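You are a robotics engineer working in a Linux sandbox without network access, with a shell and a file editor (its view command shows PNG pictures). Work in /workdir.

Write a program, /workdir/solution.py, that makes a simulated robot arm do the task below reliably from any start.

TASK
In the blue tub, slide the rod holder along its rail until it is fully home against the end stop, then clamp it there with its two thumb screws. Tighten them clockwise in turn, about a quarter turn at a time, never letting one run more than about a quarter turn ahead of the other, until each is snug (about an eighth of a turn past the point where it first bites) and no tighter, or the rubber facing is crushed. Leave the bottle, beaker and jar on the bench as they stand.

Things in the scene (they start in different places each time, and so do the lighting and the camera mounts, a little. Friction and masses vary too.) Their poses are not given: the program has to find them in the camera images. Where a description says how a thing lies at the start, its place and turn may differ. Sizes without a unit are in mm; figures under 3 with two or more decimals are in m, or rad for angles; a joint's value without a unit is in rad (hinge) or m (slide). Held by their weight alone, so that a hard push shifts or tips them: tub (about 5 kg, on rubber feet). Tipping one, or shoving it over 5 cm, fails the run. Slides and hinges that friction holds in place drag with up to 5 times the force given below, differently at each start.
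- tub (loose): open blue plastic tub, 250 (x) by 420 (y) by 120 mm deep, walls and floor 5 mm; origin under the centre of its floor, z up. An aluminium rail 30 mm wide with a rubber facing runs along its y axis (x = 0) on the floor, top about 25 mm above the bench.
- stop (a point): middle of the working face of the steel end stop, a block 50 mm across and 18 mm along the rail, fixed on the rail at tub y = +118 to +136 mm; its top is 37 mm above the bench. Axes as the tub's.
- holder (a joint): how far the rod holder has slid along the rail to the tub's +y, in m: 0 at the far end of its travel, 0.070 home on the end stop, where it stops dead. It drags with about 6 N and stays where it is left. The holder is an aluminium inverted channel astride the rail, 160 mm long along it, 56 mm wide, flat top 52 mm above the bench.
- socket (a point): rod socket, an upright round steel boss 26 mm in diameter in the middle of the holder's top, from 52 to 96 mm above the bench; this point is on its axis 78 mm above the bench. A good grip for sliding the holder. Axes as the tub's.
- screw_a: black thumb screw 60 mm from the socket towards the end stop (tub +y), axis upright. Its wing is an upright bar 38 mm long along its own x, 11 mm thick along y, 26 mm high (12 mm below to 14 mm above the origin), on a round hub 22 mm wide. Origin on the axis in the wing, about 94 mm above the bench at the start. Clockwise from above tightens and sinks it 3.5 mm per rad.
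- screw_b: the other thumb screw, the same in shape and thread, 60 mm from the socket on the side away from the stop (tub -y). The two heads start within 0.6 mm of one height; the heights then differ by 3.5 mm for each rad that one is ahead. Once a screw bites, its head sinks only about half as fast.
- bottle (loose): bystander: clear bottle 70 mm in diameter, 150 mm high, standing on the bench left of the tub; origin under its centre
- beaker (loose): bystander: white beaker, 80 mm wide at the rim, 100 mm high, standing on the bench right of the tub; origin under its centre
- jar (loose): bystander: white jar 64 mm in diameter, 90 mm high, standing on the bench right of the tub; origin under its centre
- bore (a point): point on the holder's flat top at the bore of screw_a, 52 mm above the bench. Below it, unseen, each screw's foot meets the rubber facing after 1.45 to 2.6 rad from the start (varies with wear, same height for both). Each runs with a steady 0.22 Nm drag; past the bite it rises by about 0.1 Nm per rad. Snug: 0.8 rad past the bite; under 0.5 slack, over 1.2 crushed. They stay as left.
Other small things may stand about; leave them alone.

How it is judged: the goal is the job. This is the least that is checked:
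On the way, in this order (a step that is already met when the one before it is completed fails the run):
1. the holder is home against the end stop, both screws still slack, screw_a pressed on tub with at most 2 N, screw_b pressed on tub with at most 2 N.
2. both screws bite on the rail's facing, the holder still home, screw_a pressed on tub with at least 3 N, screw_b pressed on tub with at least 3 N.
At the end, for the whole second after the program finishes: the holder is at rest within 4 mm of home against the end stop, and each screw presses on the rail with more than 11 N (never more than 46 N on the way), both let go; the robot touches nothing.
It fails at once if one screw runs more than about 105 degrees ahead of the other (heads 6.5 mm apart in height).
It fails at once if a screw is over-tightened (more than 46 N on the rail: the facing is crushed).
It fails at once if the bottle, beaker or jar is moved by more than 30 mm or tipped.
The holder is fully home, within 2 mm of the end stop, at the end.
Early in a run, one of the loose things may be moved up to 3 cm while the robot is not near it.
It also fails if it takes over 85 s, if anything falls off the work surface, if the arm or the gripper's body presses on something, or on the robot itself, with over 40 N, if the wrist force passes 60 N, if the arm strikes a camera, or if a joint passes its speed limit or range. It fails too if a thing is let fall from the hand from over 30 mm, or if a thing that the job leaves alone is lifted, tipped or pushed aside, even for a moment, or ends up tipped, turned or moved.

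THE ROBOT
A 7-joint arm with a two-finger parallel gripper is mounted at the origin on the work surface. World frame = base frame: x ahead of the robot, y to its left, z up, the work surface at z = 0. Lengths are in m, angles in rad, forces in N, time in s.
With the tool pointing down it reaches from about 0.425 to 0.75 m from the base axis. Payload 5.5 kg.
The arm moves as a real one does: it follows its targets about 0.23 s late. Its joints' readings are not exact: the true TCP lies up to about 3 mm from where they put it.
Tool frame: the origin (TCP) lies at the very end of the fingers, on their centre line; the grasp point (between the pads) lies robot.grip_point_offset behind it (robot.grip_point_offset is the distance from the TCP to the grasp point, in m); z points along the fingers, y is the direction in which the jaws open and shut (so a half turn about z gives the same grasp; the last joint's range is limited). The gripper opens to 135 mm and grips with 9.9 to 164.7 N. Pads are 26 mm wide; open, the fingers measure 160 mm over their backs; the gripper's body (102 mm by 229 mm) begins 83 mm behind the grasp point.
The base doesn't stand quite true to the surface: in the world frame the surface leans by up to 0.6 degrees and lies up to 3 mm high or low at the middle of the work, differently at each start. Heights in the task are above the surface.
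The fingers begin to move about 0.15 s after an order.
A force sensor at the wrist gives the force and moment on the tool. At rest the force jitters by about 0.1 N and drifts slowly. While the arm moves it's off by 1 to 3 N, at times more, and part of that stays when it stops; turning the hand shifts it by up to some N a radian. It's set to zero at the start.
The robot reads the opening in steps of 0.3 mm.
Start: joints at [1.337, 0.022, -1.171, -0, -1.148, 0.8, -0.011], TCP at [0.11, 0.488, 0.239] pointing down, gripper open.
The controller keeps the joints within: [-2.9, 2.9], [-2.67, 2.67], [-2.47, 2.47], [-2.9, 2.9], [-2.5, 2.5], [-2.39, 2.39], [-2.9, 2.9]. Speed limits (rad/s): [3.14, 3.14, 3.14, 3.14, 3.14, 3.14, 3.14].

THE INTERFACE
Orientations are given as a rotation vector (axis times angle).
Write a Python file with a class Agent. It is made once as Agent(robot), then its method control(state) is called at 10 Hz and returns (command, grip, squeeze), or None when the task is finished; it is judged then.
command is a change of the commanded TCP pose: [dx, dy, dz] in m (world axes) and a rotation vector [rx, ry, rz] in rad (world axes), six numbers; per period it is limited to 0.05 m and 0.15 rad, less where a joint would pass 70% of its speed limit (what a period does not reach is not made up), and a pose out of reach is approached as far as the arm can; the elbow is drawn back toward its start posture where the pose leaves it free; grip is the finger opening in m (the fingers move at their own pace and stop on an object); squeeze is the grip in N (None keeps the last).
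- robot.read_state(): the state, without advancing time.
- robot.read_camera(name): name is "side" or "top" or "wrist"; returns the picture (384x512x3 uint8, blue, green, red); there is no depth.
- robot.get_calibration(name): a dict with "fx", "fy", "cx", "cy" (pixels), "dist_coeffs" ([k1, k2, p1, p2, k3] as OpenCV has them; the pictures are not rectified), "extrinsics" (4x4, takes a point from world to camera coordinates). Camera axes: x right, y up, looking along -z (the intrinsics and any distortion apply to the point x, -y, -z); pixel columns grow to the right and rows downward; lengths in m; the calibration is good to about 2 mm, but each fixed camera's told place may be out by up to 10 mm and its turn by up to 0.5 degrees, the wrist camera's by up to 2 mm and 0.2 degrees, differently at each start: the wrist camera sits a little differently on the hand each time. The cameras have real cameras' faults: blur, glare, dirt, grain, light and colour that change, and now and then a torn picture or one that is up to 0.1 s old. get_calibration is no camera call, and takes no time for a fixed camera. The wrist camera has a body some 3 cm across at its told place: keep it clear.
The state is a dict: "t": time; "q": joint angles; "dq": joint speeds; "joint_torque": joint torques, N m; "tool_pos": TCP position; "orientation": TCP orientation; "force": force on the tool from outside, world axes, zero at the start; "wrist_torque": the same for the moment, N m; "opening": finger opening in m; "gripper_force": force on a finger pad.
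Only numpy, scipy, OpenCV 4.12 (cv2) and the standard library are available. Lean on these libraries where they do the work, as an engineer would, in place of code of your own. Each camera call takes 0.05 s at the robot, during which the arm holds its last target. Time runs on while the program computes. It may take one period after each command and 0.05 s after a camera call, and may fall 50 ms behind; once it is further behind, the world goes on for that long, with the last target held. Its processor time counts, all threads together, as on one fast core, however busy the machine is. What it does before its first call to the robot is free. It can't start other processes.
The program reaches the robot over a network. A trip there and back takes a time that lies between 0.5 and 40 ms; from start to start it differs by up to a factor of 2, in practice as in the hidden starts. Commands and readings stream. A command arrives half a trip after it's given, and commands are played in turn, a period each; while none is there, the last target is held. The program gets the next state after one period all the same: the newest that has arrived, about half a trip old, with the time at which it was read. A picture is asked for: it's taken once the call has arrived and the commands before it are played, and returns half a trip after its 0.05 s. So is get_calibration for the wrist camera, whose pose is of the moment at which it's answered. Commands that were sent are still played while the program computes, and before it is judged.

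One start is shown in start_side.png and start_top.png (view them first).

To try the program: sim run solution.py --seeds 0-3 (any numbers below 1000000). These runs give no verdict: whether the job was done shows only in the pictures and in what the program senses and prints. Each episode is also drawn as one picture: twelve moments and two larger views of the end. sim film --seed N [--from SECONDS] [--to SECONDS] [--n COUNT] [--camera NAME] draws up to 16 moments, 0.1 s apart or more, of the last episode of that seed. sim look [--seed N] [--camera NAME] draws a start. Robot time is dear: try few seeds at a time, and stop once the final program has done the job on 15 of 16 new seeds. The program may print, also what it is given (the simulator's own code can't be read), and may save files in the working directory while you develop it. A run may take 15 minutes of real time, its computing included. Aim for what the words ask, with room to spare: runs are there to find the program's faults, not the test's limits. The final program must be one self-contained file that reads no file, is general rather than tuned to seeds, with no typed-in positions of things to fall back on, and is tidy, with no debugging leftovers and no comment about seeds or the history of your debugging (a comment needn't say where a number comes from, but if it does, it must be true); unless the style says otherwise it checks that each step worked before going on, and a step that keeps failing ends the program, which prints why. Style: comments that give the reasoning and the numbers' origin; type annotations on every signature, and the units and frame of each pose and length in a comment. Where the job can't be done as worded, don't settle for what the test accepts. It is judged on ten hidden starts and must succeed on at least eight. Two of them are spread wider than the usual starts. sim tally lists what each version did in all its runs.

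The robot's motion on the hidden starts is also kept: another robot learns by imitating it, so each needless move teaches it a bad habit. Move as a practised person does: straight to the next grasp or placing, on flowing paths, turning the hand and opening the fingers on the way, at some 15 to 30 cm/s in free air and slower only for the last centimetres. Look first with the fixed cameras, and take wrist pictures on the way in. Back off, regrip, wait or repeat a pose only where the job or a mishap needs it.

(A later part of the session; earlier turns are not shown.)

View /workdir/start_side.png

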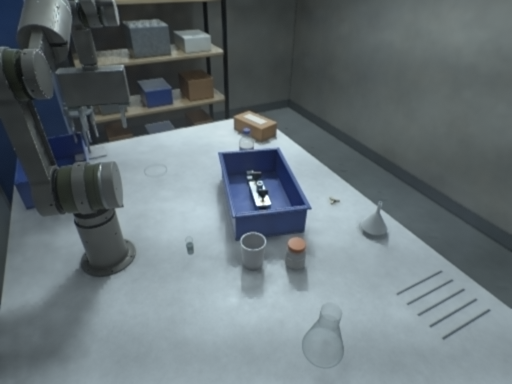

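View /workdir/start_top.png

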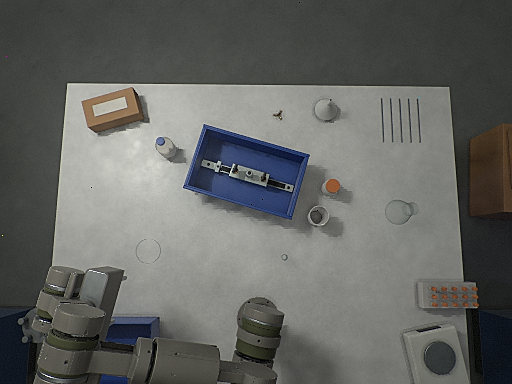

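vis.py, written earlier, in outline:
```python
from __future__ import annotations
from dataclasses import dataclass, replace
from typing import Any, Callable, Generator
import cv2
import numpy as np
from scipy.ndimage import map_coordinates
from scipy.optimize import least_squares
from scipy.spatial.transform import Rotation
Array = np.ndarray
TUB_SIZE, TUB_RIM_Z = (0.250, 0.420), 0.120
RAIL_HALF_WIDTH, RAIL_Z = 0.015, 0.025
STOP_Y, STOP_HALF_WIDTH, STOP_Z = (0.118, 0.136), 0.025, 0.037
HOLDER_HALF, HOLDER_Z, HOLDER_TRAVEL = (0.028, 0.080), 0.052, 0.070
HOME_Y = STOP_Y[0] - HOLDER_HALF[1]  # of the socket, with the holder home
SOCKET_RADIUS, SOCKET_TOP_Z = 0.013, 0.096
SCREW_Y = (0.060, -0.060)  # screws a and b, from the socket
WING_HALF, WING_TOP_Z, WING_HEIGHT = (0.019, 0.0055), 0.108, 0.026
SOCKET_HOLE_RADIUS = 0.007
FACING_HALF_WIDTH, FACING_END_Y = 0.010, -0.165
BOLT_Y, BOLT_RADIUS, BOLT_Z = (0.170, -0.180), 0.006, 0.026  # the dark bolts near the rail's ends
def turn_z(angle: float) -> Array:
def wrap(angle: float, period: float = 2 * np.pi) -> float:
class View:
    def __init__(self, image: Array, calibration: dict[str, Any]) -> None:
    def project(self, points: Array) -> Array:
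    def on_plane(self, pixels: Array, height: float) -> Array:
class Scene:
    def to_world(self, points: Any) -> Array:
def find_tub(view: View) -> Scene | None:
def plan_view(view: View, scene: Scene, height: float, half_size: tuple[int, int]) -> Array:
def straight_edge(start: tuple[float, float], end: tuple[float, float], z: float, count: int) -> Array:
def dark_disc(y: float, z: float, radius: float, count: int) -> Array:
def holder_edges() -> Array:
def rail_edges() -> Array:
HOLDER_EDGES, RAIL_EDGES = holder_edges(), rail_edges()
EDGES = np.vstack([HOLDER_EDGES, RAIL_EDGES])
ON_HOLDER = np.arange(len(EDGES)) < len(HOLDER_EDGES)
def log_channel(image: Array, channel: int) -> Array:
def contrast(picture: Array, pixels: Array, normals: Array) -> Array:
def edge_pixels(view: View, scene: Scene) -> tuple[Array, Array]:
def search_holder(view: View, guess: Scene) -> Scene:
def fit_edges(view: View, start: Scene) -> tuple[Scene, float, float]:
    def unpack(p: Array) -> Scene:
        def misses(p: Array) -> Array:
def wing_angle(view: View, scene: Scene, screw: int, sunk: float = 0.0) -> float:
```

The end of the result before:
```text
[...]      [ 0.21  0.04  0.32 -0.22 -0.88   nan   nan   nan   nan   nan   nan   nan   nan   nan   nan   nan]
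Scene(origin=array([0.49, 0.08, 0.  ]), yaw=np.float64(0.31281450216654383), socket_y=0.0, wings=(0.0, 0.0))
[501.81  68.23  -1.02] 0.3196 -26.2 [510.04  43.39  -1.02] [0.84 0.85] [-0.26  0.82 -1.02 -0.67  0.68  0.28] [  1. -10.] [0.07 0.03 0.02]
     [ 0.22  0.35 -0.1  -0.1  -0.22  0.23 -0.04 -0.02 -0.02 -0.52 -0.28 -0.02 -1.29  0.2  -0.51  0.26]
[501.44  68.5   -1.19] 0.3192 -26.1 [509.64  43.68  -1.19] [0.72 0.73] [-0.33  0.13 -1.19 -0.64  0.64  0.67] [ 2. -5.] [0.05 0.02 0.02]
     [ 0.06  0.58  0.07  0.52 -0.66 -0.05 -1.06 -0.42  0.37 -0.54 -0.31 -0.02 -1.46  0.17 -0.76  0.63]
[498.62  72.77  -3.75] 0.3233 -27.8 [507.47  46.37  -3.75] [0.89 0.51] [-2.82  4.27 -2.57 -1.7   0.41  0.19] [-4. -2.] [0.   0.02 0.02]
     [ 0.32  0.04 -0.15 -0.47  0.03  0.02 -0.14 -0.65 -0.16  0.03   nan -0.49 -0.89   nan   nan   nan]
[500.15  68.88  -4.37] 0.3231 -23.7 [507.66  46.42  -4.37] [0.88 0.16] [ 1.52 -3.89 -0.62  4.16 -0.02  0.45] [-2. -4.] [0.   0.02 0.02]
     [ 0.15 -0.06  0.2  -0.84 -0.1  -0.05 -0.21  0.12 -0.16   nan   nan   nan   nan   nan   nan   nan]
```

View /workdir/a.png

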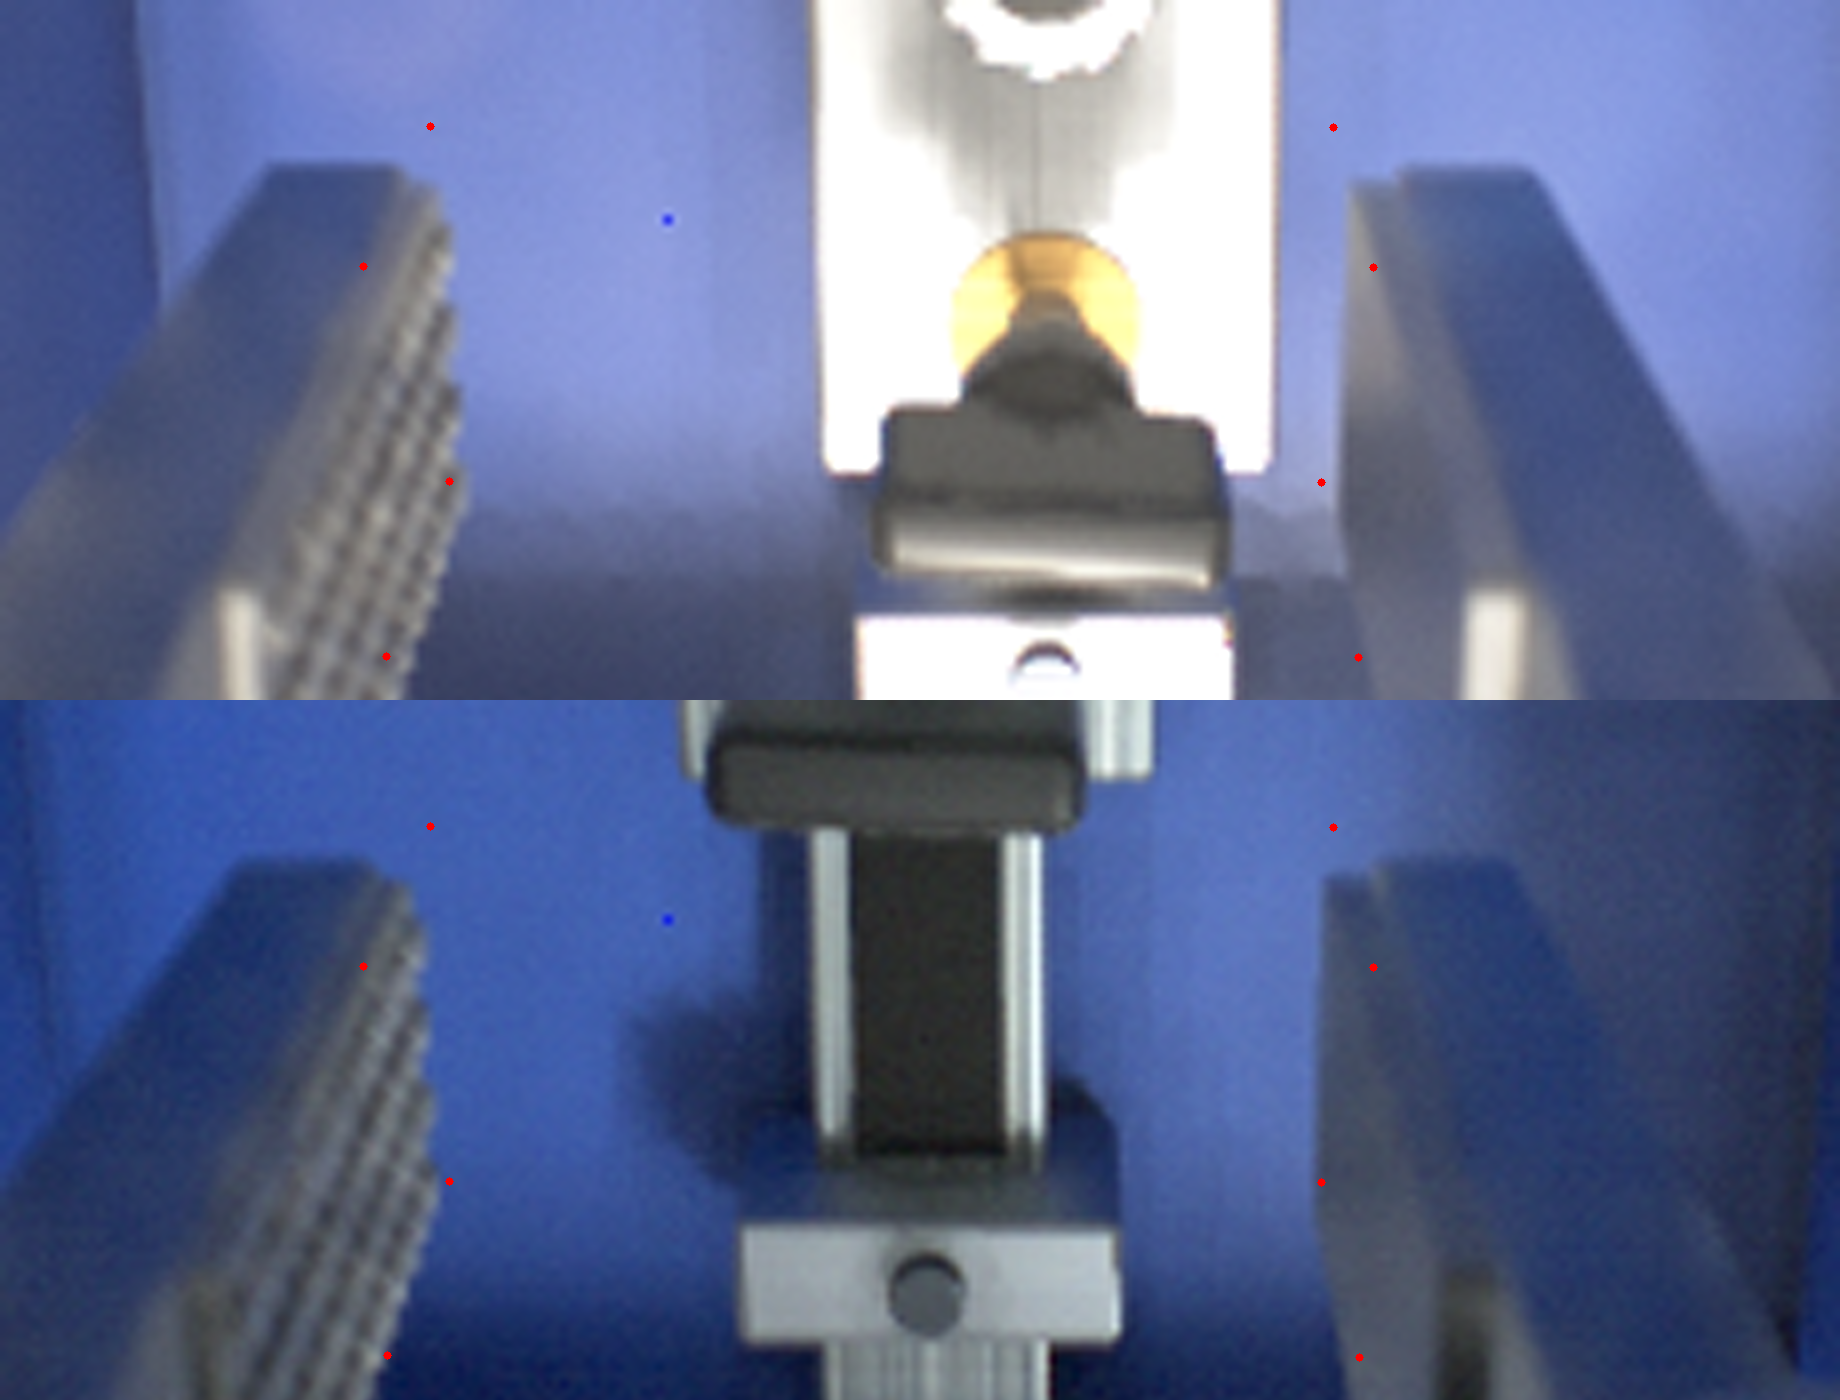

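```bash
cd /workdir; cat > exp.py <<'E'
import sys;sys.path.insert(0,'/workdir')
E
cat vis.py > exp.py; cat >> exp.py <<'E'

import pickle,os
class Agent:
    def __init__(s,robot):
        s.r=robot; s.st=st=robot.read_state()
        s.wc=robot.get_calibration('wrist')
        s.he=s.wc['extrinsics']@s.T(st)
        sh=np.eye(4); sh[0,3]=-0.0025; s.he=s.he@sh
        s.D={'top':(robot.read_camera('top'),robot.get_calibration('top')),'pics':[],'log':[]}
        s.sc=find_tub(View(*s.D['top']))
        Rm=Rotation.from_rotvec(st['orientation']).as_matrix()
        s.cmd=np.r_[st['tool_pos'],np.arctan2(-Rm[1,0],-Rm[0,0])]; s.goal=s.cmd.copy(); s.moves=[]
        s.open=.046;s.sq=20;s.tag='';s.g=s.run();s.f0=np.zeros(3)
    def T(s,st):
        T=np.eye(4);T[:3,:3]=Rotation.from_rotvec(st['orientation']).as_matrix();T[:3,3]=st['tool_pos'];return T
    def glide(s,d,T,ramp=.5):
        n=max(1,round(T*10));u=(np.arange(n)+.5)/n
        w=np.sin(np.pi/2*np.minimum(1,np.minimum(u,1-u)/ramp));w/=w.sum()
        s.moves.append(list(np.outer(w,d)));s.goal=s.goal+d
    def to(s,T,xy=None,z=None,yaw=None,ramp=.5):
        g=s.goal.copy()
        if xy is not None:g[:2]=xy[:2]
        if z is not None:g[2]=z
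        if yaw is not None:g[3]=yaw
        s.glide(g-s.goal,T,ramp)
    def wait(s,T):
        for i in range(round(T*10)): yield
    def pic(s):
        im=s.r.read_camera('wrist');st=s.r.read_state()
        cal=dict(s.wc,extrinsics=s.he@np.linalg.inv(s.T(st)));s.D['pics'].append((im,cal,st,s.tag));return View(im,cal)
    def show(s,a,b):
        sc=s.sc;print('%.1f'%s.st['t'],s.tag,(sc.origin*1e3).round(1),round(sc.yaw,4),round(sc.socket_y*1e3,1),(sc.to_world([0,sc.socket_y,0])*1e3).round(1),round(a,2),round(b,2))
    def adm(s,g=0.2e-4):
        s.glide(np.r_[g*(s.st['force']-s.f0),0],.1)
    def run(s):
        s.tag='fly'
        s.to(2.4,xy=s.sc.origin,yaw=s.sc.yaw,ramp=.4)
        yield from s.wait(1.8); s.to(1.2,z=.17); yield from s.wait(.8)
        v=s.pic(); yield
        sc=search_holder(v,s.sc); yield
        s.sc,a,b=fit_edges(v,sc);s.show(a,b)
        s.to(.6,xy=s.sc.to_world([0,s.sc.socket_y,0]),yaw=s.sc.yaw,z=.135); yield from s.wait(1.0)
        v=s.pic(); s.sc,a,b=fit_edges(v,search_holder(v,s.sc));s.show(a,b); yield
        sc=s.sc;z0=sc.origin[2];ax=turn_z(sc.yaw)[:,1]
        s.tag='down';s.to(.3,xy=sc.to_world([0,sc.socket_y,0]));s.to(.8,z=z0+.068);yield from s.wait(1.3)
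        s.f0=s.st['force'];s.tag='close';s.open=0;s.sq=30
        yield from s.wait(.8)
        s.tag='slide';s.glide(np.r_[ax*(HOME_Y-sc.socket_y-.002),0],1.2);yield from s.wait(1.2)
        s.tag='creep'
        for i in range(14):
            s.glide(np.r_[ax*.0007,0],.1);yield
            if -(s.st['force']-s.f0)@ax>28:break
        s.tag='relax'
        for i in range(15): s.adm();yield
        v=s.pic(); s.sc,a,b=fit_edges(v,replace(sc,socket_y=HOME_Y));s.show(a,b)
        c=s.st['tool_pos'].copy();print('tcp',c*1e3)
        ang=[0,0];yaw=sc.yaw
        for k,(da,y0) in enumerate([(1.4,0),(1.4,np.pi),(.8,np.pi)]):
          for j in (0,1):
            s.tag='open';s.open=.036 if (k or j) else .04;yield from s.wait(.4)
            s.tag='hop';s.to(.5,z=z0+.122);yield from s.wait(.4)
            ty=yaw+y0-ang[j];T=max(.8,abs(ty-s.goal[3])/1.1)
            s.to(T,xy=c+ax*SCREW_Y[j],yaw=ty,ramp=.22);yield from s.wait(T)
            s.open=.030
            s.to(.5,z=z0+.087-.0035*ang[j]);yield from s.wait(.9)
            s.pic()
            s.f0=s.st['force'];s.tag='close';s.open=0;s.sq=60
            yield from s.wait(.4)
            for i in range(5): s.adm();yield
            s.tag=f'turn{j}';s.glide(np.array([0,0,-.003*da,-da]),da/.7,.15)
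            for i in range(round(da/.07)+5): s.adm();yield
            ang[j]+=da
            s.save()
        s.open=.036;yield from s.wait(.4);s.to(.6,z=.15);yield from s.wait(.8);s.save()
    def save(s):
        pickle.dump(s.D,open('/workdir/d/exp_%d.pkl'%(s.D['top'][0].sum()%1000),'wb'))
    def control(s,st):
        s.st=st;s.D['log'].append((st,s.cmd.copy(),s.tag,s.sc))
        if next(s.g,0)==0:return None
        d=sum((m.pop(0) for m in s.moves),np.zeros(4));s.moves=[m for m in s.moves if m];s.cmd=s.cmd+d
        return np.r_[d[:3],0,0,d[3]],s.open,s.sq
E
sim run exp.py --seeds 3; ls d
cat > dump.py <<'E'
import pickle,sys,numpy as np
from scipy.spatial.transform import Rotation
import vis
class U(pickle.Unpickler):
    def find_class(s,m,n): return vis.Scene if n=='Scene' else super().find_class(m,n)
def load(f): return U(open(f,'rb')).load()
if __name__=='__main__':
  D=load(sys.argv[1]);sc=D['log'][-1][3];Rz=vis.turn_z(sc.yaw)
  f=lambda a,p:' '.join(p%x for x in a)
  for st,c,tag,_ in D['log']:
    if not float(sys.argv[2])<=st['t']<=float(sys.argv[3]):continue
    M=Rotation.from_rotvec(st['orientation']).as_matrix();yaw=np.arctan2(-M[1,0],-M[0,0])
    print('%5.2f %-6s'%(st['t'],tag),'c',f((c[:3]-sc.origin)@Rz*1e3,'%6.1f'),'%5.2f'%(c[3]-sc.yaw),'p',f((st['tool_pos']-sc.origin)@Rz*1e3,'%6.1f'),'%5.2f'%(yaw-sc.yaw),'F',f(st['force']@Rz,'%5.1f'),'T',f(st['wrist_torque']@Rz,'%6.3f'),'o %.1f g %.0f'%(st['opening']*1e3,st['gripper_force']))
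E
python3 dump.py d/exp_*.pkl 2 21
```

```text
seed 3: ran (49.92 s, 0.08 s of it while the program computed)
  peaks (forces smoothed over 0.04 s; joint_speed as a share of its limit): {'wrist_N': 54.52, 'joint_speed': 0.46}
  printed:
    2.9 fly [621.3 -92.1  -5.3] 0.0576 -19.0 [ 622.4 -111.    -5.3] 0.93 0.98
    3.9 fly [620.6 -90.5  -3.2] 0.0614 -19.3 [ 621.8 -109.7   -3.2] 0.8 0.93
    10.3 relax [620.8 -89.9  -2.6] 0.0638 38.1 [618.4 -51.8  -2.6] 0.66 0.45
    tcp [619.11677692 -52.45682497  65.44539226]
seed 3 drawn, picture: /workdir/pics/film_4_3.png
1 run
exp_152.pkl
start0.pkl
surv0.pkl
surv1.pkl
 2.06 fly    c  -35.5   35.1  236.0  0.09 p  -81.8   99.8  242.4  0.22 F  -1.3  -0.7   0.7 T -0.040 -0.015  0.002 o 46.0 g 0
 2.16 fly    c  -20.5   15.4  230.6  0.04 p  -60.2   70.8  240.9  0.16 F  -0.2  -1.1  -0.0 T -0.055 -0.026  0.005 o 46.0 g 0
 2.26 fly    c   -9.4    0.9  223.6  0.01 p  -41.7   45.5  237.7  0.11 F   2.0  -1.1  -0.2 T -0.069 -0.035  0.001 o 46.0 g 0
 2.36 fly    c   -2.7   -7.9  215.4 -0.00 p  -26.7   24.7  232.6  0.06 F   1.1  -0.6  -0.1 T -0.084 -0.048  0.001 o 46.0 g 0
 2.46 fly    c   -0.4  -10.9  206.6 -0.01 p  -15.4    9.1  225.9  0.03 F   0.0  -1.5   1.3 T -0.087 -0.051 -0.001 o 46.0 g 0
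 2.56 fly    c   -0.4  -10.9  197.8 -0.01 p   -8.1   -1.0  218.1  0.01 F   0.2  -1.2   0.3 T -0.077 -0.045 -0.004 o 46.0 g 0
 2.66 fly    c   -0.4  -10.9  189.6 -0.01 p   -5.3   -6.0  210.3 -0.00 F   0.8  -0.9  -1.7 T -0.037 -0.008  0.001 o 46.0 g 0
 2.81 fly    c   -0.4  -10.9  182.6 -0.01 p   -1.6   -9.2  200.8 -0.01 F   0.5  -0.7  -0.2 T -0.011 -0.020  0.005 o 46.0 g 0
 2.91 fly    c   -0.4  -10.9  177.2 -0.01 p   -0.7   -9.9  193.2 -0.01 F  -0.3  -0.5  -1.0 T  0.011  0.014  0.007 o 46.0 g 0
 3.01 fly    c   -0.4  -11.6  171.4 -0.01 p   -0.5  -10.1  186.1 -0.01 F  -0.3  -0.6  -0.3 T  0.018  0.019  0.002 o 46.0 g 0
 3.11 fly    c   -0.3  -13.5  163.9 -0.01 p   -0.4  -10.5  179.4 -0.01 F  -0.8   0.1  -0.4 T  0.029  0.019  0.005 o 46.0 g 0
 3.21 fly    c   -0.1  -16.0  155.1 -0.01 p   -0.3  -11.5  172.7 -0.01 F  -0.3  -0.7  -0.1 T  0.027  0.019  0.008 o 46.0 g 0
 3.31 fly    c    0.0  -18.6  146.4 -0.01 p   -0.0  -13.3  165.5 -0.01 F   0.4  -0.9   0.6 T  0.027 -0.009  0.001 o 46.0 g 0
 3.41 fly    c    0.2  -20.5  140.0 -0.01 p    0.1  -15.5  157.0 -0.01 F  -0.1  -0.5  -0.2 T  0.012  0.023  0.008 o 46.0 g 0
 3.51 fly    c    0.2  -21.2  137.6 -0.01 p    0.1  -17.7  149.2 -0.01 F  -0.2  -0.3   0.0 T  0.006  0.020  0.002 o 46.0 g 0
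 3.61 fly    c    0.2  -21.2  137.6 -0.01 p    0.2  -19.3  143.5 -0.01 F  -0.2  -0.6  -0.6 T  0.003  0.022  0.002 o 46.0 g 0
 3.71 fly    c    0.2  -21.2  137.6 -0.01 p    0.2  -20.2  140.4 -0.01 F   0.0  -0.4  -0.3 T  0.010  0.019  0.004 o 46.0 g 0
 3.81 fly    c    0.2  -21.2  137.6 -0.01 p    0.3  -20.6  139.2 -0.01 F   0.2  -0.3  -0.2 T  0.012  0.022  0.005 o 46.0 g 0
 3.91 fly    c    0.2  -21.2  137.6 -0.01 p    0.4  -20.7  138.6 -0.01 F  -0.1  -0.3  -0.3 T  0.011  0.015  0.004 o 46.0 g 0
 4.14 fly    c    0.2  -21.2  137.6 -0.01 p    0.5  -20.8  138.3 -0.01 F   0.0  -0.4  -0.0 T  0.020  0.030 -0.001 o 46.0 g 0
 4.24 down   c    0.1  -20.9  134.9 -0.01 p    0.5  -20.8  138.2 -0.01 F   0.1  -0.3   0.1 T  0.018  0.016  0.000 o 46.0 g 0
 4.34 down   c   -0.2  -20.2  127.3 -0.01 p    0.4  -20.8  137.1 -0.01 F  -0.1  -0.8   0.3 T  0.012  0.016  0.002 o 46.0 g 0
 4.44 down   c   -0.4  -19.9  115.9 -0.01 p   -0.0  -20.7  133.3 -0.01 F  -0.2  -0.5   0.7 T  0.016  0.008  0.003 o 46.0 g 0
 4.54 down   c   -0.4  -19.9  102.5 -0.01 p   -0.2  -20.7  126.4 -0.01 F  -0.3   0.1   0.2 T  0.016  0.017 -0.007 o 46.0 g 0
 4.64 down   c   -0.4  -19.9   89.1 -0.01 p   -0.0  -20.7  116.7 -0.01 F  -0.5   0.1   0.5 T  0.014  0.020  0.003 o 46.0 g 0
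 4.74 down   c   -0.4  -19.9   77.7 -0.01 p   -0.2  -20.7  104.5 -0.01 F   0.1  -0.3  -0.6 T  0.016  0.021  0.001 o 46.0 g 0
 4.84 down   c   -0.4  -19.9   70.1 -0.01 p   -0.4  -20.6   92.3 -0.01 F  -0.1   0.0  -1.6 T  0.021  0.022  0.009 o 46.0 g 0
 4.94 down   c   -0.4  -19.9   67.4 -0.01 p   -0.5  -20.6   81.8 -0.01 F  -0.6  -0.3  -1.1 T  0.020  0.022  0.004 o 46.0 g 0
 5.04 down   c   -0.4  -19.9   67.4 -0.01 p   -0.5  -20.6   74.6 -0.01 F   0.2  -0.4  -1.0 T  0.020  0.022  0.012 o 46.0 g 0
 5.14 down   c   -0.4  -19.9   67.4 -0.01 p   -0.5  -20.6   70.8 -0.01 F   0.0  -0.5  -0.4 T  0.017  0.018  0.007 o 46.0 g 0
 5.24 down   c   -0.4  -19.9   67.4 -0.01 p   -0.4  -20.6   69.3 -0.01 F   0.1  -0.7  -0.1 T  0.028  0.020  0.002 o 46.0 g 0
 5.34 down   c   -0.4  -19.9   67.4 -0.01 p   -0.4  -20.6   68.6 -0.01 F  -0.1  -0.4  -0.2 T  0.022  0.022 -0.008 o 46.0 g 0
 5.44 down   c   -0.4  -19.9   67.4 -0.01 p   -0.3  -20.4   68.3 -0.01 F   0.0  -0.4   0.0 T  0.024  0.018  0.003 o 46.0 g 0
 5.54 close  c   -0.4  -19.9   67.4 -0.01 p   -0.1  -20.0   68.2 -0.01 F   0.2  -0.6  -0.4 T  0.017  0.024  0.006 o 46.0 g 0
 5.64 close  c   -0.4  -19.9   67.4 -0.01 p    0.0  -19.7   68.1 -0.01 F   0.1  -0.6  -0.2 T  0.012  0.024  0.004 o 41.5 g 0
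 5.74 close  c   -0.4  -19.9   67.4 -0.01 p    0.1  -19.9   68.1 -0.01 F  -0.9  -6.3   0.5 T -1.755  0.309 -0.023 o 25.4 g 30
 5.84 close  c   -0.4  -19.9   67.4 -0.01 p    0.1  -19.9   68.1 -0.01 F  -2.8  -9.9   0.7 T -2.241  0.715 -0.024 o 25.4 g 30
 5.94 close  c   -0.4  -19.9   67.4 -0.01 p    0.1  -19.8   68.1 -0.01 F  -2.7  -9.6   0.7 T -2.198  0.707 -0.030 o 25.4 g 30
 6.04 close  c   -0.4  -19.9   67.4 -0.01 p    0.1  -19.8   68.1 -0.01 F  -2.8  -9.7   0.8 T -2.192  0.706 -0.024 o 25.4 g 30
 6.14 close  c   -0.4  -19.9   67.4 -0.01 p    0.1  -19.8   68.1 -0.01 F  -2.7  -9.7   0.6 T -2.192  0.711 -0.018 o 25.4 g 30
 6.24 close  c   -0.4  -19.9   67.4 -0.01 p    0.1  -19.8   68.1 -0.01 F  -2.8  -9.7   0.9 T -2.185  0.711 -0.025 o 25.4 g 30
 6.34 slide  c   -0.4  -19.0   67.4 -0.01 p    0.1  -19.8   68.1 -0.01 F  -2.7  -9.7   0.8 T -2.193  0.704 -0.034 o 25.4 g 30
 6.44 slide  c   -0.3  -16.2   67.4 -0.01 p    0.1  -19.8   68.1 -0.01 F  -2.7  -9.6   0.7 T -2.190  0.714 -0.029 o 25.4 g 30
 6.54 slide  c   -0.3  -11.8   67.4 -0.01 p    0.2  -19.5   68.0 -0.01 F  -4.2 -13.2   8.0 T -3.031  1.031  0.030 o 25.4 g 30
 6.64 slide  c   -0.3   -6.1   67.4 -0.01 p    0.2  -17.5   67.8 -0.01 F -12.0 -12.6  28.3 T -3.015  2.950  0.045 o 25.4 g 30
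 6.74 slide  c   -0.3    0.6   67.4 -0.01 p    0.4  -14.8   67.6 -0.01 F -18.9 -13.8  49.3 T -3.325  4.745 -0.112 o 25.4 g 30
 6.84 slide  c   -0.3    7.7   67.4 -0.01 p    0.3   -9.9   67.7 -0.01 F -13.5 -13.8  43.5 T -3.343  3.279 -0.096 o 25.4 g 30
 6.94 slide  c   -0.3   14.9   67.4 -0.01 p    0.4   -3.7   67.7 -0.01 F -15.0 -13.8  45.6 T -3.383  3.666 -0.101 o 25.4 g 30
 7.04 slide  c   -0.3   21.6   67.4 -0.01 p    0.4    3.1   67.7 -0.01 F -14.8 -14.6  45.8 T -3.382  3.654 -0.105 o 25.4 g 30
 7.14 slide  c   -0.2   27.3   67.4 -0.01 p    0.5    9.9   67.7 -0.01 F -14.3 -13.7  45.4 T -3.360  3.626 -0.111 o 25.4 g 30
 7.24 slide  c   -0.2   31.7   67.4 -0.01 p    0.5   16.4   67.7 -0.01 F -14.3 -13.6  45.9 T -3.315  3.596 -0.109 o 25.4 g 30
 7.34 slide  c   -0.2   34.4   67.4 -0.01 p    0.6   22.1   67.7 -0.01 F -14.7 -13.6  46.6 T -3.257  3.563 -0.113 o 25.4 g 30
 7.44 slide  c   -0.2   35.4   67.4 -0.01 p    0.6   26.6   67.7 -0.01 F -14.5 -13.0  46.4 T -3.169  3.523 -0.122 o 25.4 g 30
 7.54 creep  c   -0.2   36.1   67.4 -0.01 p    0.6   29.6   67.7 -0.01 F -14.1 -12.9  46.5 T -3.112  3.499 -0.127 o 25.4 g 30
 7.64 creep  c   -0.2   36.8   67.4 -0.01 p    0.6   31.4   67.7 -0.01 F -14.4 -12.8  46.5 T -3.083  3.485 -0.122 o 25.4 g 30
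 7.74 creep  c   -0.2   37.5   67.4 -0.01 p    0.6   32.6   67.8 -0.01 F -14.3 -12.9  46.6 T -3.075  3.473 -0.113 o 25.4 g 30
 7.84 creep  c   -0.2   38.2   67.4 -0.01 p    0.6   33.4   67.7 -0.01 F -14.4 -12.9  46.7 T -3.072  3.472 -0.113 o 25.4 g 30
 7.94 creep  c   -0.2   38.9   67.4 -0.01 p    0.6   34.2   67.8 -0.01 F -14.4 -12.7  46.8 T -3.071  3.460 -0.114 o 25.4 g 30
 8.04 creep  c   -0.2   39.6   67.4 -0.01 p    0.6   35.0   67.8 -0.01 F -14.2 -12.7  46.8 T -3.074  3.459 -0.110 o 25.4 g 30
 8.14 creep  c   -0.2   40.3   67.4 -0.01 p    0.7   35.7   67.8 -0.01 F -14.3 -12.8  46.8 T -3.070  3.462 -0.125 o 25.4 g 30
 8.24 creep  c   -0.2   41.0   67.4 -0.01 p    0.7   36.4   67.8 -0.01 F -14.3 -12.8  46.5 T -3.081  3.460 -0.116 o 25.4 g 30
 8.34 creep  c   -0.2   41.7   67.4 -0.01 p    0.7   37.0   67.8 -0.01 F -14.5 -16.3  46.4 T -3.927  3.529 -0.117 o 25.4 g 30
 8.44 creep  c   -0.2   42.4   67.4 -0.01 p    0.7   37.1   67.8 -0.01 F -14.7 -19.2  46.3 T -4.705  3.602 -0.098 o 25.4 g 30
 8.54 creep  c   -0.2   43.1   67.4 -0.01 p    0.7   37.1   67.8 -0.01 F -14.7 -20.6  46.0 T -4.953  3.568 -0.078 o 25.4 g 30
 8.64 creep  c   -0.2   43.8   67.4 -0.01 p    0.7   37.1   67.8 -0.01 F -14.9 -22.7  45.7 T -5.537  3.596 -0.116 o 25.4 g 30
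 8.74 creep  c   -0.2   44.5   67.4 -0.01 p    0.7   37.1   67.8 -0.01 F -14.6 -24.9  45.0 T -6.096  3.581 -0.097 o 25.4 g 30
 8.84 creep  c   -0.2   45.2   67.4 -0.01 p    0.7   37.2   67.7 -0.01 F -14.8 -27.2  44.5 T -6.683  3.577 -0.116 o 25.4 g 30
 8.94 relax  c   -0.5   44.7   68.3 -0.01 p    0.7   37.2   67.7 -0.01 F -14.1 -29.1  42.9 T -7.180  3.478 -0.134 o 25.4 g 30
 9.04 relax  c   -0.8   44.1   69.2 -0.01 p    0.7   37.2   67.8 -0.01 F -13.2 -29.3  39.3 T -7.191  3.216 -0.119 o 25.4 g 30
 9.14 relax  c   -1.0   43.5   70.0 -0.01 p    0.7   37.2   67.8 -0.01 F -11.4 -29.9  33.3 T -7.274  2.785 -0.116 o 25.4 g 30
 9.24 relax  c   -1.3   42.9   70.6 -0.01 p    0.7   37.3   67.9 -0.01 F  -8.2 -22.1  27.1 T -5.340  1.976 -0.112 o 25.4 g 30
 9.34 relax  c   -1.4   42.5   71.2 -0.01 p    0.7   37.3   67.9 -0.01 F  -6.4 -22.3  21.3 T -5.373  1.520 -0.095 o 25.4 g 30
 9.44 relax  c   -1.6   42.0   71.6 -0.01 p    0.7   37.3   68.0 -0.01 F  -4.7 -22.6  16.5 T -5.449  1.131 -0.096 o 25.4 g 30
 9.54 relax  c   -1.7   41.6   71.9 -0.01 p    0.7   37.3   68.0 -0.01 F  -3.5 -22.9  12.8 T -5.509  0.811 -0.095 o 25.4 g 30
 9.64 relax  c   -1.7   41.2   72.2 -0.01 p    0.7   37.3   68.0 -0.01 F  -2.4 -23.0  10.2 T -5.561  0.543 -0.096 o 25.4 g 30
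 9.74 relax  c   -1.8   40.7   72.4 -0.01 p    0.7   37.4   68.0 -0.01 F  -0.8 -18.1   8.6 T -4.325  0.161 -0.088 o 25.4 g 30
 9.84 relax  c   -1.8   40.3   72.6 -0.01 p    0.7   37.4   68.1 -0.01 F  -0.2 -18.2   7.8 T -4.344  0.036 -0.132 o 25.4 g 30
 9.94 relax  c   -1.8   40.0   72.7 -0.01 p    0.7   37.4   68.1 -0.01 F   0.1 -18.3   7.8 T -4.359 -0.039 -0.151 o 25.4 g 30
10.04 relax  c   -1.8   39.6   72.9 -0.01 p    0.7   37.4   68.1 -0.01 F   0.2 -18.2   7.6 T -4.360 -0.067 -0.173 o 25.4 g 30
10.14 relax  c   -1.8   39.3   73.0 -0.01 p    0.7   37.4   68.1 -0.01 F   0.2 -18.3   7.6 T -4.365 -0.096 -0.185 o 25.4 g 30
10.24 relax  c   -1.8   38.9   73.2 -0.01 p    0.7   37.4   68.1 -0.01 F   0.5 -18.4   7.6 T -4.370 -0.114 -0.215 o 25.4 g 30
10.34 relax  c   -1.8   38.6   73.3 -0.01 p    0.7   37.4   68.1 -0.01 F   0.3 -18.4   7.5 T -4.366 -0.124 -0.231 o 25.4 g 30
10.50 open   c   -1.8   38.6   73.3 -0.01 p    0.7   37.4   68.1 -0.01 F   0.4 -18.3   7.8 T -4.371 -0.131 -0.260 o 25.4 g 30
10.60 open   c   -1.8   38.6   73.3 -0.01 p    0.3   37.8   67.9 -0.01 F  -0.7   0.9  -1.5 T  0.195  0.098  0.011 o 29.9 g 0
10.70 open   c   -1.8   38.6   73.3 -0.01 p   -0.7   38.4   67.9 -0.01 F  -0.7  -0.6  -1.0 T  0.027  0.120  0.008 o 38.6 g 0
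10.80 open   c   -1.8   38.6   73.3 -0.01 p   -1.0   39.6   69.3 -0.00 F  -0.2  -0.4  -0.2 T  0.031  0.016  0.004 o 39.9 g 0
10.90 hop    c   -1.8   38.6   77.9 -0.01 p   -0.9   40.1   70.7 -0.00 F  -0.1  -0.6  -0.3 T  0.039  0.012  0.004 o 39.9 g 0
11.00 hop    c   -1.8   38.6   89.9 -0.01 p   -1.3   39.7   72.1 -0.00 F   1.0  -0.7  -1.6 T  0.001 -0.046  0.006 o 39.9 g 0
11.10 hop    c   -1.8   38.6  104.8 -0.01 p   -2.3   39.5   78.2 -0.01 F  -0.1  -0.4  -1.3 T  0.025  0.049 -0.001 o 39.9 g 0
11.20 hop    c   -1.8   38.6  116.8 -0.01 p   -1.9   39.1   89.5 -0.01 F   0.3   0.3  -0.3 T  0.014  0.014 -0.004 o 39.9 g 0
11.30 hop    c   -1.6   42.3  121.4 -0.01 p   -1.4   38.9  102.3 -0.01 F  -0.2  -0.6  -0.5 T  0.028  0.007  0.001 o 39.9 g 0
11.40 hop    c   -1.2   50.7  121.4 -0.01 p   -1.2   38.9  112.4 -0.01 F   0.2  -0.2  -0.1 T  0.016  0.003  0.005 o 39.9 g 0
11.50 hop    c   -0.9   59.3  121.4 -0.00 p   -1.4   41.3  117.9 -0.01 F  -0.2  -1.2   0.2 T -0.064  0.026  0.008 o 39.9 g 0
11.60 hop    c   -0.5   68.0  121.4 -0.00 p   -1.3   48.1  120.2 -0.01 F   0.0  -1.0  -0.1 T -0.012  0.026  0.007 o 39.9 g 0
11.70 hop    c   -0.1   76.6  121.4 -0.00 p   -0.9   56.8  121.2 -0.01 F  -0.1  -0.5   0.0 T  0.011  0.023  0.008 o 39.9 g 0
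11.80 hop    c    0.3   85.3  121.4 -0.00 p   -0.0   65.9  122.1 -0.01 F  -0.6  -0.2  -0.7 T  0.019  0.020  0.008 o 39.9 g 0
11.90 hop    c    0.6   93.7  121.4 -0.00 p    0.8   74.9  122.8 -0.00 F   0.5  -0.5   0.2 T  0.019  0.020  0.006 o 39.9 g 0
12.00 hop    c    0.8   97.4  121.4 -0.00 p    1.4   83.6  123.4 -0.00 F   0.3   0.2  -0.5 T  0.063  0.029  0.004 o 39.9 g 0
12.10 hop    c    0.8   97.4  118.1 -0.00 p    1.9   90.6  123.7 -0.00 F  -0.2  -0.2   0.2 T  0.080  0.022  0.007 o 39.9 g 0
12.20 hop    c    0.8   97.4  109.3 -0.00 p    1.7   94.7  123.3 -0.00 F   0.3  -0.4   0.9 T  0.043 -0.057  0.004 o 35.7 g 0
12.30 hop    c    0.8   97.4   98.5 -0.00 p   -1.6   96.6  118.8 -0.00 F  -1.1  -0.2   0.8 T  0.034  0.081  0.009 o 30.6 g 0
12.40 hop    c    0.8   97.4   89.8 -0.00 p   -2.0   97.3  111.5 -0.00 F   0.3  -0.3   0.4 T  0.018 -0.003  0.003 o 29.9 g 0
12.50 hop    c    0.8   97.4   86.4 -0.00 p   -1.1   97.5  103.8 -0.00 F   0.4  -0.7  -0.3 T  0.020  0.022  0.008 o 29.9 g 0
12.60 hop    c    0.8   97.4   86.4 -0.00 p    0.5   97.5   97.9 -0.00 F   0.4  -0.5   0.1 T  0.017 -0.029  0.005 o 29.9 g 0
12.70 hop    c    0.8   97.4   86.4 -0.00 p    0.7   97.6   93.0 -0.00 F   0.0  -0.1  -0.6 T  0.010  0.024  0.008 o 29.9 g 0
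12.80 hop    c    0.8   97.4   86.4 -0.00 p    0.7   97.6   90.0 -0.00 F  -0.0  -0.6  -0.3 T  0.016  0.027 -0.003 o 29.9 g 0
12.90 hop    c    0.8   97.4   86.4 -0.00 p    0.8   97.6   88.5 -0.00 F   0.2  -0.3  -0.4 T  0.022  0.018 -0.002 o 29.9 g 0
13.05 close  c    0.8   97.4   86.4 -0.00 p    0.9   98.3   87.5 -0.00 F   0.1  -0.3  -0.3 T  0.035  0.017  0.004 o 29.9 g 0
13.15 close  c    0.8   97.4   86.4 -0.00 p    0.9   98.3   87.2 -0.00 F   0.1  -0.5  -0.3 T  0.004  0.018  0.005 o 25.8 g 0
13.25 close  c    0.8   97.4   86.4 -0.00 p    1.3   98.1   87.3 -0.00 F   1.2 -11.8   6.6 T -2.698 -0.184 -0.238 o 10.9 g 59
13.35 close  c    0.8   97.4   86.4 -0.00 p    1.4   98.1   87.2 -0.00 F  -1.3 -10.8   6.8 T -2.605  0.392 -0.231 o 10.9 g 59
13.45 close  c    0.8   97.2   86.6 -0.00 p    1.4   98.1   87.2 -0.00 F  -1.4 -10.7   6.5 T -2.608  0.382 -0.239 o 10.9 g 59
13.55 close  c    0.7   97.0   86.7 -0.00 p    1.4   98.1   87.2 -0.00 F  -1.3 -10.7   6.6 T -2.614  0.373 -0.238 o 10.9 g 59
13.65 close  c    0.7   96.8   86.9 -0.00 p    1.4   98.1   87.2 -0.00 F  -1.2 -10.7   6.5 T -2.605  0.371 -0.239 o 10.9 g 59
13.75 close  c    0.7   96.6   87.0 -0.00 p    1.4   98.1   87.2 -0.00 F  -1.3 -10.8   6.6 T -2.607  0.371 -0.238 o 10.9 g 59
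13.85 close  c    0.7   96.4   87.1 -0.00 p    1.4   98.1   87.2 -0.00 F  -1.4 -10.9   6.6 T -2.606  0.377 -0.239 o 10.9 g 59
13.95 turn0  c    0.6   96.2   87.2 -0.02 p    1.4   98.1   87.2 -0.00 F  -1.3 -10.7   6.6 T -2.603  0.369 -0.236 o 10.9 g 59
14.05 turn0  c    0.6   96.0   87.2 -0.08 p    1.5   98.1   87.2 -0.01 F  -0.7 -10.9   7.0 T -2.741  0.132 -0.043 o 10.6 g 60
14.15 turn0  c    0.6   95.8   87.1 -0.15 p    1.4   98.1   87.2 -0.03 F  -0.7 -11.3   5.2 T -2.756  0.107  0.209 o 10.6 g 60
14.25 turn0  c    0.6   95.5   87.0 -0.23 p    1.4   98.1   87.2 -0.08 F   0.0 -11.3   0.7 T -2.775 -0.009  0.230 o 10.6 g 60
14.35 turn0  c    0.5   95.3   86.8 -0.31 p    1.4   98.1   87.2 -0.15 F   1.2 -11.6  -4.4 T -2.799 -0.164  0.245 o 10.6 g 60
14.45 turn0  c    0.6   95.1   86.5 -0.39 p    1.4   98.1   87.1 -0.22 F   1.3 -11.3 -10.4 T -2.817 -0.326  0.269 o 10.6 g 60
14.55 turn0  c    0.6   94.9   86.0 -0.47 p    1.3   98.1   86.8 -0.29 F   2.5 -11.8  -9.0 T -2.804 -0.596  0.264 o 10.6 g 60
14.65 turn0  c    0.6   94.6   85.6 -0.55 p    1.3   98.1   86.5 -0.37 F   2.4 -12.4  -8.6 T -2.771 -0.588  0.267 o 10.6 g 60
14.75 turn0  c    0.7   94.4   85.2 -0.62 p    1.3   98.1   86.3 -0.45 F   2.4 -10.9  -9.0 T -2.761 -0.639  0.265 o 10.6 g 60
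14.85 turn0  c    0.7   94.2   84.8 -0.70 p    1.3   98.1   86.0 -0.52 F   2.0 -12.4  -7.4 T -2.736 -0.664  0.268 o 10.6 g 60
14.95 turn0  c    0.8   93.9   84.4 -0.78 p    1.4   98.1   85.6 -0.60 F   1.8 -11.3  -4.7 T -2.677 -0.552  0.251 o 10.6 g 60
15.05 turn0  c    0.8   93.7   84.1 -0.86 p    1.4   98.1   85.3 -0.68 F   0.9 -12.2  -5.8 T -2.657 -0.452  0.254 o 10.6 g 60
15.15 turn0  c    0.8   93.5   83.8 -0.94 p    1.5   98.1   84.9 -0.76 F   0.7 -11.0  -1.6 T -2.594 -0.169  0.241 o 10.6 g 60
15.25 turn0  c    0.8   93.3   83.5 -1.02 p    1.4   97.9   84.7 -0.84 F   0.5  -9.3  -2.6 T -2.008 -0.407  0.245 o 10.6 g 60
15.35 turn0  c    0.8   93.1   83.2 -1.09 p    1.4   97.8   84.4 -0.91 F   1.7  -6.9  -3.0 T -1.465 -0.576  0.246 o 10.6 g 60
15.45 turn0  c    0.8   93.0   82.9 -1.17 p    1.5   97.7   84.1 -0.99 F  -0.6  -5.8  -1.0 T -1.125 -0.151  0.240 o 10.6 g 60
15.55 turn0  c    0.8   92.8   82.7 -1.25 p    1.5   97.7   83.8 -1.07 F   0.8  -5.1  -2.0 T -0.897 -0.238  0.253 o 10.6 g 60
15.65 turn0  c    0.8   92.7   82.4 -1.33 p    1.5   97.6   83.6 -1.15 F   1.3  -4.2  -1.2 T -0.703 -0.300  0.240 o 10.6 g 60
15.75 turn0  c    0.9   92.7   82.3 -1.38 p    1.5   97.6   83.3 -1.23 F   0.5  -4.1  -1.7 T -0.535 -0.378  0.240 o 10.6 g 60
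15.85 turn0  c    0.9   92.6   82.2 -1.40 p    1.5   97.5   83.1 -1.29 F   0.3  -3.4  -2.4 T -0.410 -0.431  0.239 o 10.6 g 60
15.95 turn0  c    0.9   92.5   82.1 -1.40 p    1.5   97.5   82.9 -1.34 F   0.9  -3.0  -1.7 T -0.290 -0.463  0.240 o 10.6 g 60
16.05 turn0  c    0.9   92.5   82.1 -1.40 p    1.5   97.3   82.8 -1.37 F   0.8  -0.5  -2.1 T  0.396 -0.567  0.240 o 10.6 g 60
16.15 turn0  c    0.9   92.5   82.1 -1.40 p    1.5   96.8   82.7 -1.39 F   0.4   6.8  -1.4 T  2.302 -0.371  0.235 o 10.6 g 60
16.25 turn0  c    0.9   92.6   82.0 -1.40 p    1.6   96.8   82.7 -1.39 F   0.0   6.6  -0.2 T  2.224 -0.284  0.232 o 10.6 g 60
16.35 turn0  c    0.9   92.7   82.1 -1.40 p    1.6   96.8   82.7 -1.40 F   0.2   7.2  -0.4 T  2.384 -0.310  0.229 o 10.6 g 60
16.45 open   c    0.9   92.7   82.1 -1.40 p    1.5   96.8   82.7 -1.40 F   0.1   7.1  -0.2 T  2.384 -0.340  0.231 o 10.6 g 60
16.55 open   c    0.9   92.7   82.1 -1.40 p    1.5   96.4   82.6 -1.40 F  -0.5  -0.6  -0.2 T  0.044  0.026  0.002 o 15.1 g 0
16.65 open   c    0.9   92.7   82.1 -1.40 p    1.4   95.5   82.6 -1.40 F  -0.6  -0.7  -0.0 T  0.023  0.019  0.006 o 31.2 g 0
16.75 open   c    0.9   92.7   82.1 -1.40 p    1.4   94.8   82.6 -1.40 F  -0.4  -0.8  -0.2 T  0.031  0.010  0.003 o 35.4 g 0
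16.85 hop    c    0.9   92.7   85.8 -1.40 p    1.4   94.3   82.6 -1.40 F  -0.5  -0.6  -0.3 T  0.035  0.013  0.001 o 36.1 g 0
16.95 hop    c    0.9   92.7   95.7 -1.40 p    1.3   94.1   82.6 -1.40 F  -0.6  -0.4  -0.1 T  0.034  0.009  0.007 o 36.1 g 0
17.05 hop    c    0.9   92.7  107.8 -1.40 p    2.0   94.0   84.1 -1.40 F  -0.2  -0.3  -1.0 T  0.036 -0.009  0.004 o 36.1 g 0
17.15 hop    c    0.9   92.7  117.7 -1.40 p    2.3   93.9   91.6 -1.40 F   0.2  -0.1  -0.9 T  0.033 -0.029  0.005 o 36.1 g 0
17.25 hop    c    0.9   89.9  121.4 -1.37 p    1.2   93.9  100.7 -1.40 F  -0.8  -1.2  -1.4 T  0.056  0.061  0.006 o 36.1 g 0
17.35 hop    c    0.9   82.2  121.4 -1.27 p    1.2   92.9  110.1 -1.39 F  -0.2  -0.6   0.3 T  0.090  0.001  0.004 o 36.1 g 0
17.45 hop    c    0.8   71.9  121.4 -1.15 p    1.6   89.3  115.9 -1.35 F  -0.3  -0.3  -0.4 T  0.090 -0.002 -0.010 o 36.1 g 0
17.55 hop    c    0.8   61.4  121.4 -1.02 p    1.7   82.7  118.5 -1.27 F  -1.1  -0.4   0.0 T  0.071 -0.000  0.001 o 36.1 g 0
17.65 hop    c    0.8   50.9  121.4 -0.89 p    1.6   74.0  120.4 -1.16 F  -0.0  -1.0  -0.5 T  0.045  0.009  0.001 o 36.1 g 0
17.75 hop    c    0.7   40.3  121.4 -0.77 p    1.4   64.3  122.3 -1.04 F   0.5  -1.2  -0.0 T  0.044  0.017  0.005 o 36.1 g 0
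17.85 hop    c    0.7   29.8  121.4 -0.64 p    1.1   54.1  124.4 -0.92 F  -1.4   1.0   0.2 T  0.036  0.019  0.007 o 36.1 g 0
17.95 hop    c    0.7   19.3  121.4 -0.51 p    0.4   43.8  125.1 -0.79 F  -0.8  -0.5  -0.3 T  0.031  0.023  0.005 o 36.1 g 0
18.05 hop    c    0.6    8.8  121.4 -0.38 p   -0.4   33.5  125.1 -0.67 F  -0.7  -0.5  -0.2 T  0.022  0.051 -0.001 o 36.1 g 0
18.15 hop    c    0.6   -1.7  121.4 -0.26 p   -0.2   23.0  125.1 -0.54 F   0.4  -2.0   0.0 T  0.027  0.012  0.006 o 36.1 g 0
18.25 hop    c    0.5  -12.0  121.4 -0.13 p   -0.3   12.5  125.2 -0.41 F   1.2   0.1  -0.4 T  0.017  0.026  0.009 o 36.1 g 0
18.35 hop    c    0.5  -19.7  121.4 -0.04 p   -0.3    2.1  125.2 -0.29 F   0.2   0.3   0.2 T  0.007  0.028  0.012 o 36.1 g 0
18.45 hop    c    0.5  -22.6  121.4 -0.00 p   -0.3   -7.3  125.2 -0.17 F  -0.0  -0.1   0.1 T -0.036  0.029  0.014 o 36.1 g 0
18.55 hop    c    0.5  -22.6  118.1 -0.00 p   -0.4  -14.2  125.1 -0.09 F   0.9  -0.4  -0.1 T -0.042  0.023  0.013 o 36.1 g 0
18.65 hop    c    0.5  -22.6  109.3 -0.00 p   -0.5  -18.1  124.1 -0.04 F  -0.1  -0.4  -0.2 T -0.015  0.026  0.005 o 32.8 g 0
18.75 hop    c    0.5  -22.6   98.5 -0.00 p   -0.2  -19.9  122.6 -0.02 F   0.7  -0.7   1.3 T -0.034 -0.093  0.010 o 30.3 g 0
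18.85 hop    c    0.5  -22.6   89.8 -0.00 p    0.3  -20.7  115.1 -0.01 F  -0.4  -0.8   0.4 T  0.004  0.009  0.000 o 29.9 g 0
18.95 hop    c    0.5  -22.6   86.4 -0.00 p    0.8  -21.0  104.3 -0.01 F   0.4  -0.1  -0.1 T -0.001  0.009  0.007 o 29.9 g 0
19.05 hop    c    0.5  -22.6   86.4 -0.00 p    0.4  -21.4   95.6 -0.00 F   0.0  -0.2  -0.7 T  0.016  0.035  0.005 o 29.9 g 0
19.15 hop    c    0.5  -22.6   86.4 -0.00 p    0.3  -22.1   90.8 -0.00 F   0.3  -0.5  -0.9 T -0.002  0.018  0.006 o 29.9 g 0
19.25 hop    c    0.5  -22.6   86.4 -0.00 p    0.4  -22.2   88.7 -0.00 F   0.1  -0.7  -0.0 T  0.016  0.018  0.004 o 29.9 g 0
19.35 hop    c    0.5  -22.6   86.4 -0.00 p    0.5  -22.2   87.8 -0.00 F  -0.2  -0.6  -0.0 T  0.018  0.023  0.005 o 29.9 g 0
19.50 close  c    0.5  -22.6   86.4 -0.00 p    0.6  -22.2   87.3 -0.00 F  -0.0  -0.7  -0.1 T  0.014  0.023  0.006 o 29.9 g 0
19.60 close  c    0.5  -22.6   86.4 -0.00 p    0.6  -22.3   87.2 -0.00 F   0.0  -0.6  -0.1 T  0.018  0.021  0.004 o 25.8 g 0
19.70 close  c    0.5  -22.6   86.4 -0.00 p    0.7  -22.5   87.1 -0.00 F   0.2  -4.0   3.0 T -0.847  0.149 -0.133 o 10.6 g 59
19.80 close  c    0.5  -22.6   86.4 -0.00 p    0.6  -22.7   87.1 -0.00 F  -0.1  -1.3   2.8 T -0.095  0.092 -0.129 o 10.6 g 59
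19.90 close  c    0.5  -22.6   86.5 -0.00 p    0.6  -22.7   87.1 -0.00 F  -0.3  -1.1   2.9 T -0.085  0.082 -0.125 o 10.6 g 59
20.00 close  c    0.5  -22.6   86.6 -0.00 p    0.6  -22.7   87.1 -0.00 F  -0.2  -1.0   3.0 T -0.094  0.083 -0.121 o 10.6 g 59
20.10 close  c    0.5  -22.6   86.6 -0.00 p    0.6  -22.7   87.1 -0.00 F   0.0  -1.2   2.8 T -0.099  0.082 -0.116 o 10.6 g 59
20.20 close  c    0.5  -22.6   86.7 -0.00 p    0.6  -22.7   87.1 -0.00 F  -0.0  -1.1   2.8 T -0.092  0.075 -0.130 o 10.6 g 59
20.30 close  c    0.5  -22.6   86.7 -0.00 p    0.6  -22.7   87.1 -0.00 F  -0.1  -1.1   2.9 T -0.093  0.082 -0.118 o 10.6 g 59
20.40 turn1  c    0.5  -22.6   86.7 -0.02 p    0.6  -22.7   87.1 -0.00 F  -0.1  -1.1   2.8 T -0.090  0.081 -0.124 o 10.6 g 59
20.50 turn1  c    0.5  -22.6   86.6 -0.08 p    0.7  -22.7   87.1 -0.01 F   1.6  -1.2   3.0 T -0.064 -0.307 -0.180 o 10.6 g 60
20.60 turn1  c    0.6  -22.7   86.5 -0.15 p    0.7  -22.7   87.1 -0.03 F   1.3  -1.2   1.1 T -0.076 -0.313  0.239 o 10.6 g 60
20.70 turn1  c    0.6  -22.7   86.2 -0.23 p    0.6  -22.7   87.1 -0.08 F   0.9  -1.8  -3.3 T -0.101 -0.425  0.251 o 10.6 g 60
20.80 turn1  c    0.6  -22.7   85.9 -0.31 p    0.6  -22.7   86.8 -0.15 F   2.2  -1.8  -3.4 T -0.147 -0.623  0.253 o 10.6 g 60
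20.90 turn1  c    0.7  -22.7   85.6 -0.39 p    0.7  -22.7   86.6 -0.22 F   1.6  -1.3  -1.7 T -0.079 -0.379  0.251 o 10.6 g 60
21.00 turn1  c    0.7  -22.7   85.4 -0.47 p    0.7  -22.7   86.4 -0.29 F   1.1  -0.9  -3.3 T -0.043 -0.296  0.253 o 10.6 g 60
```

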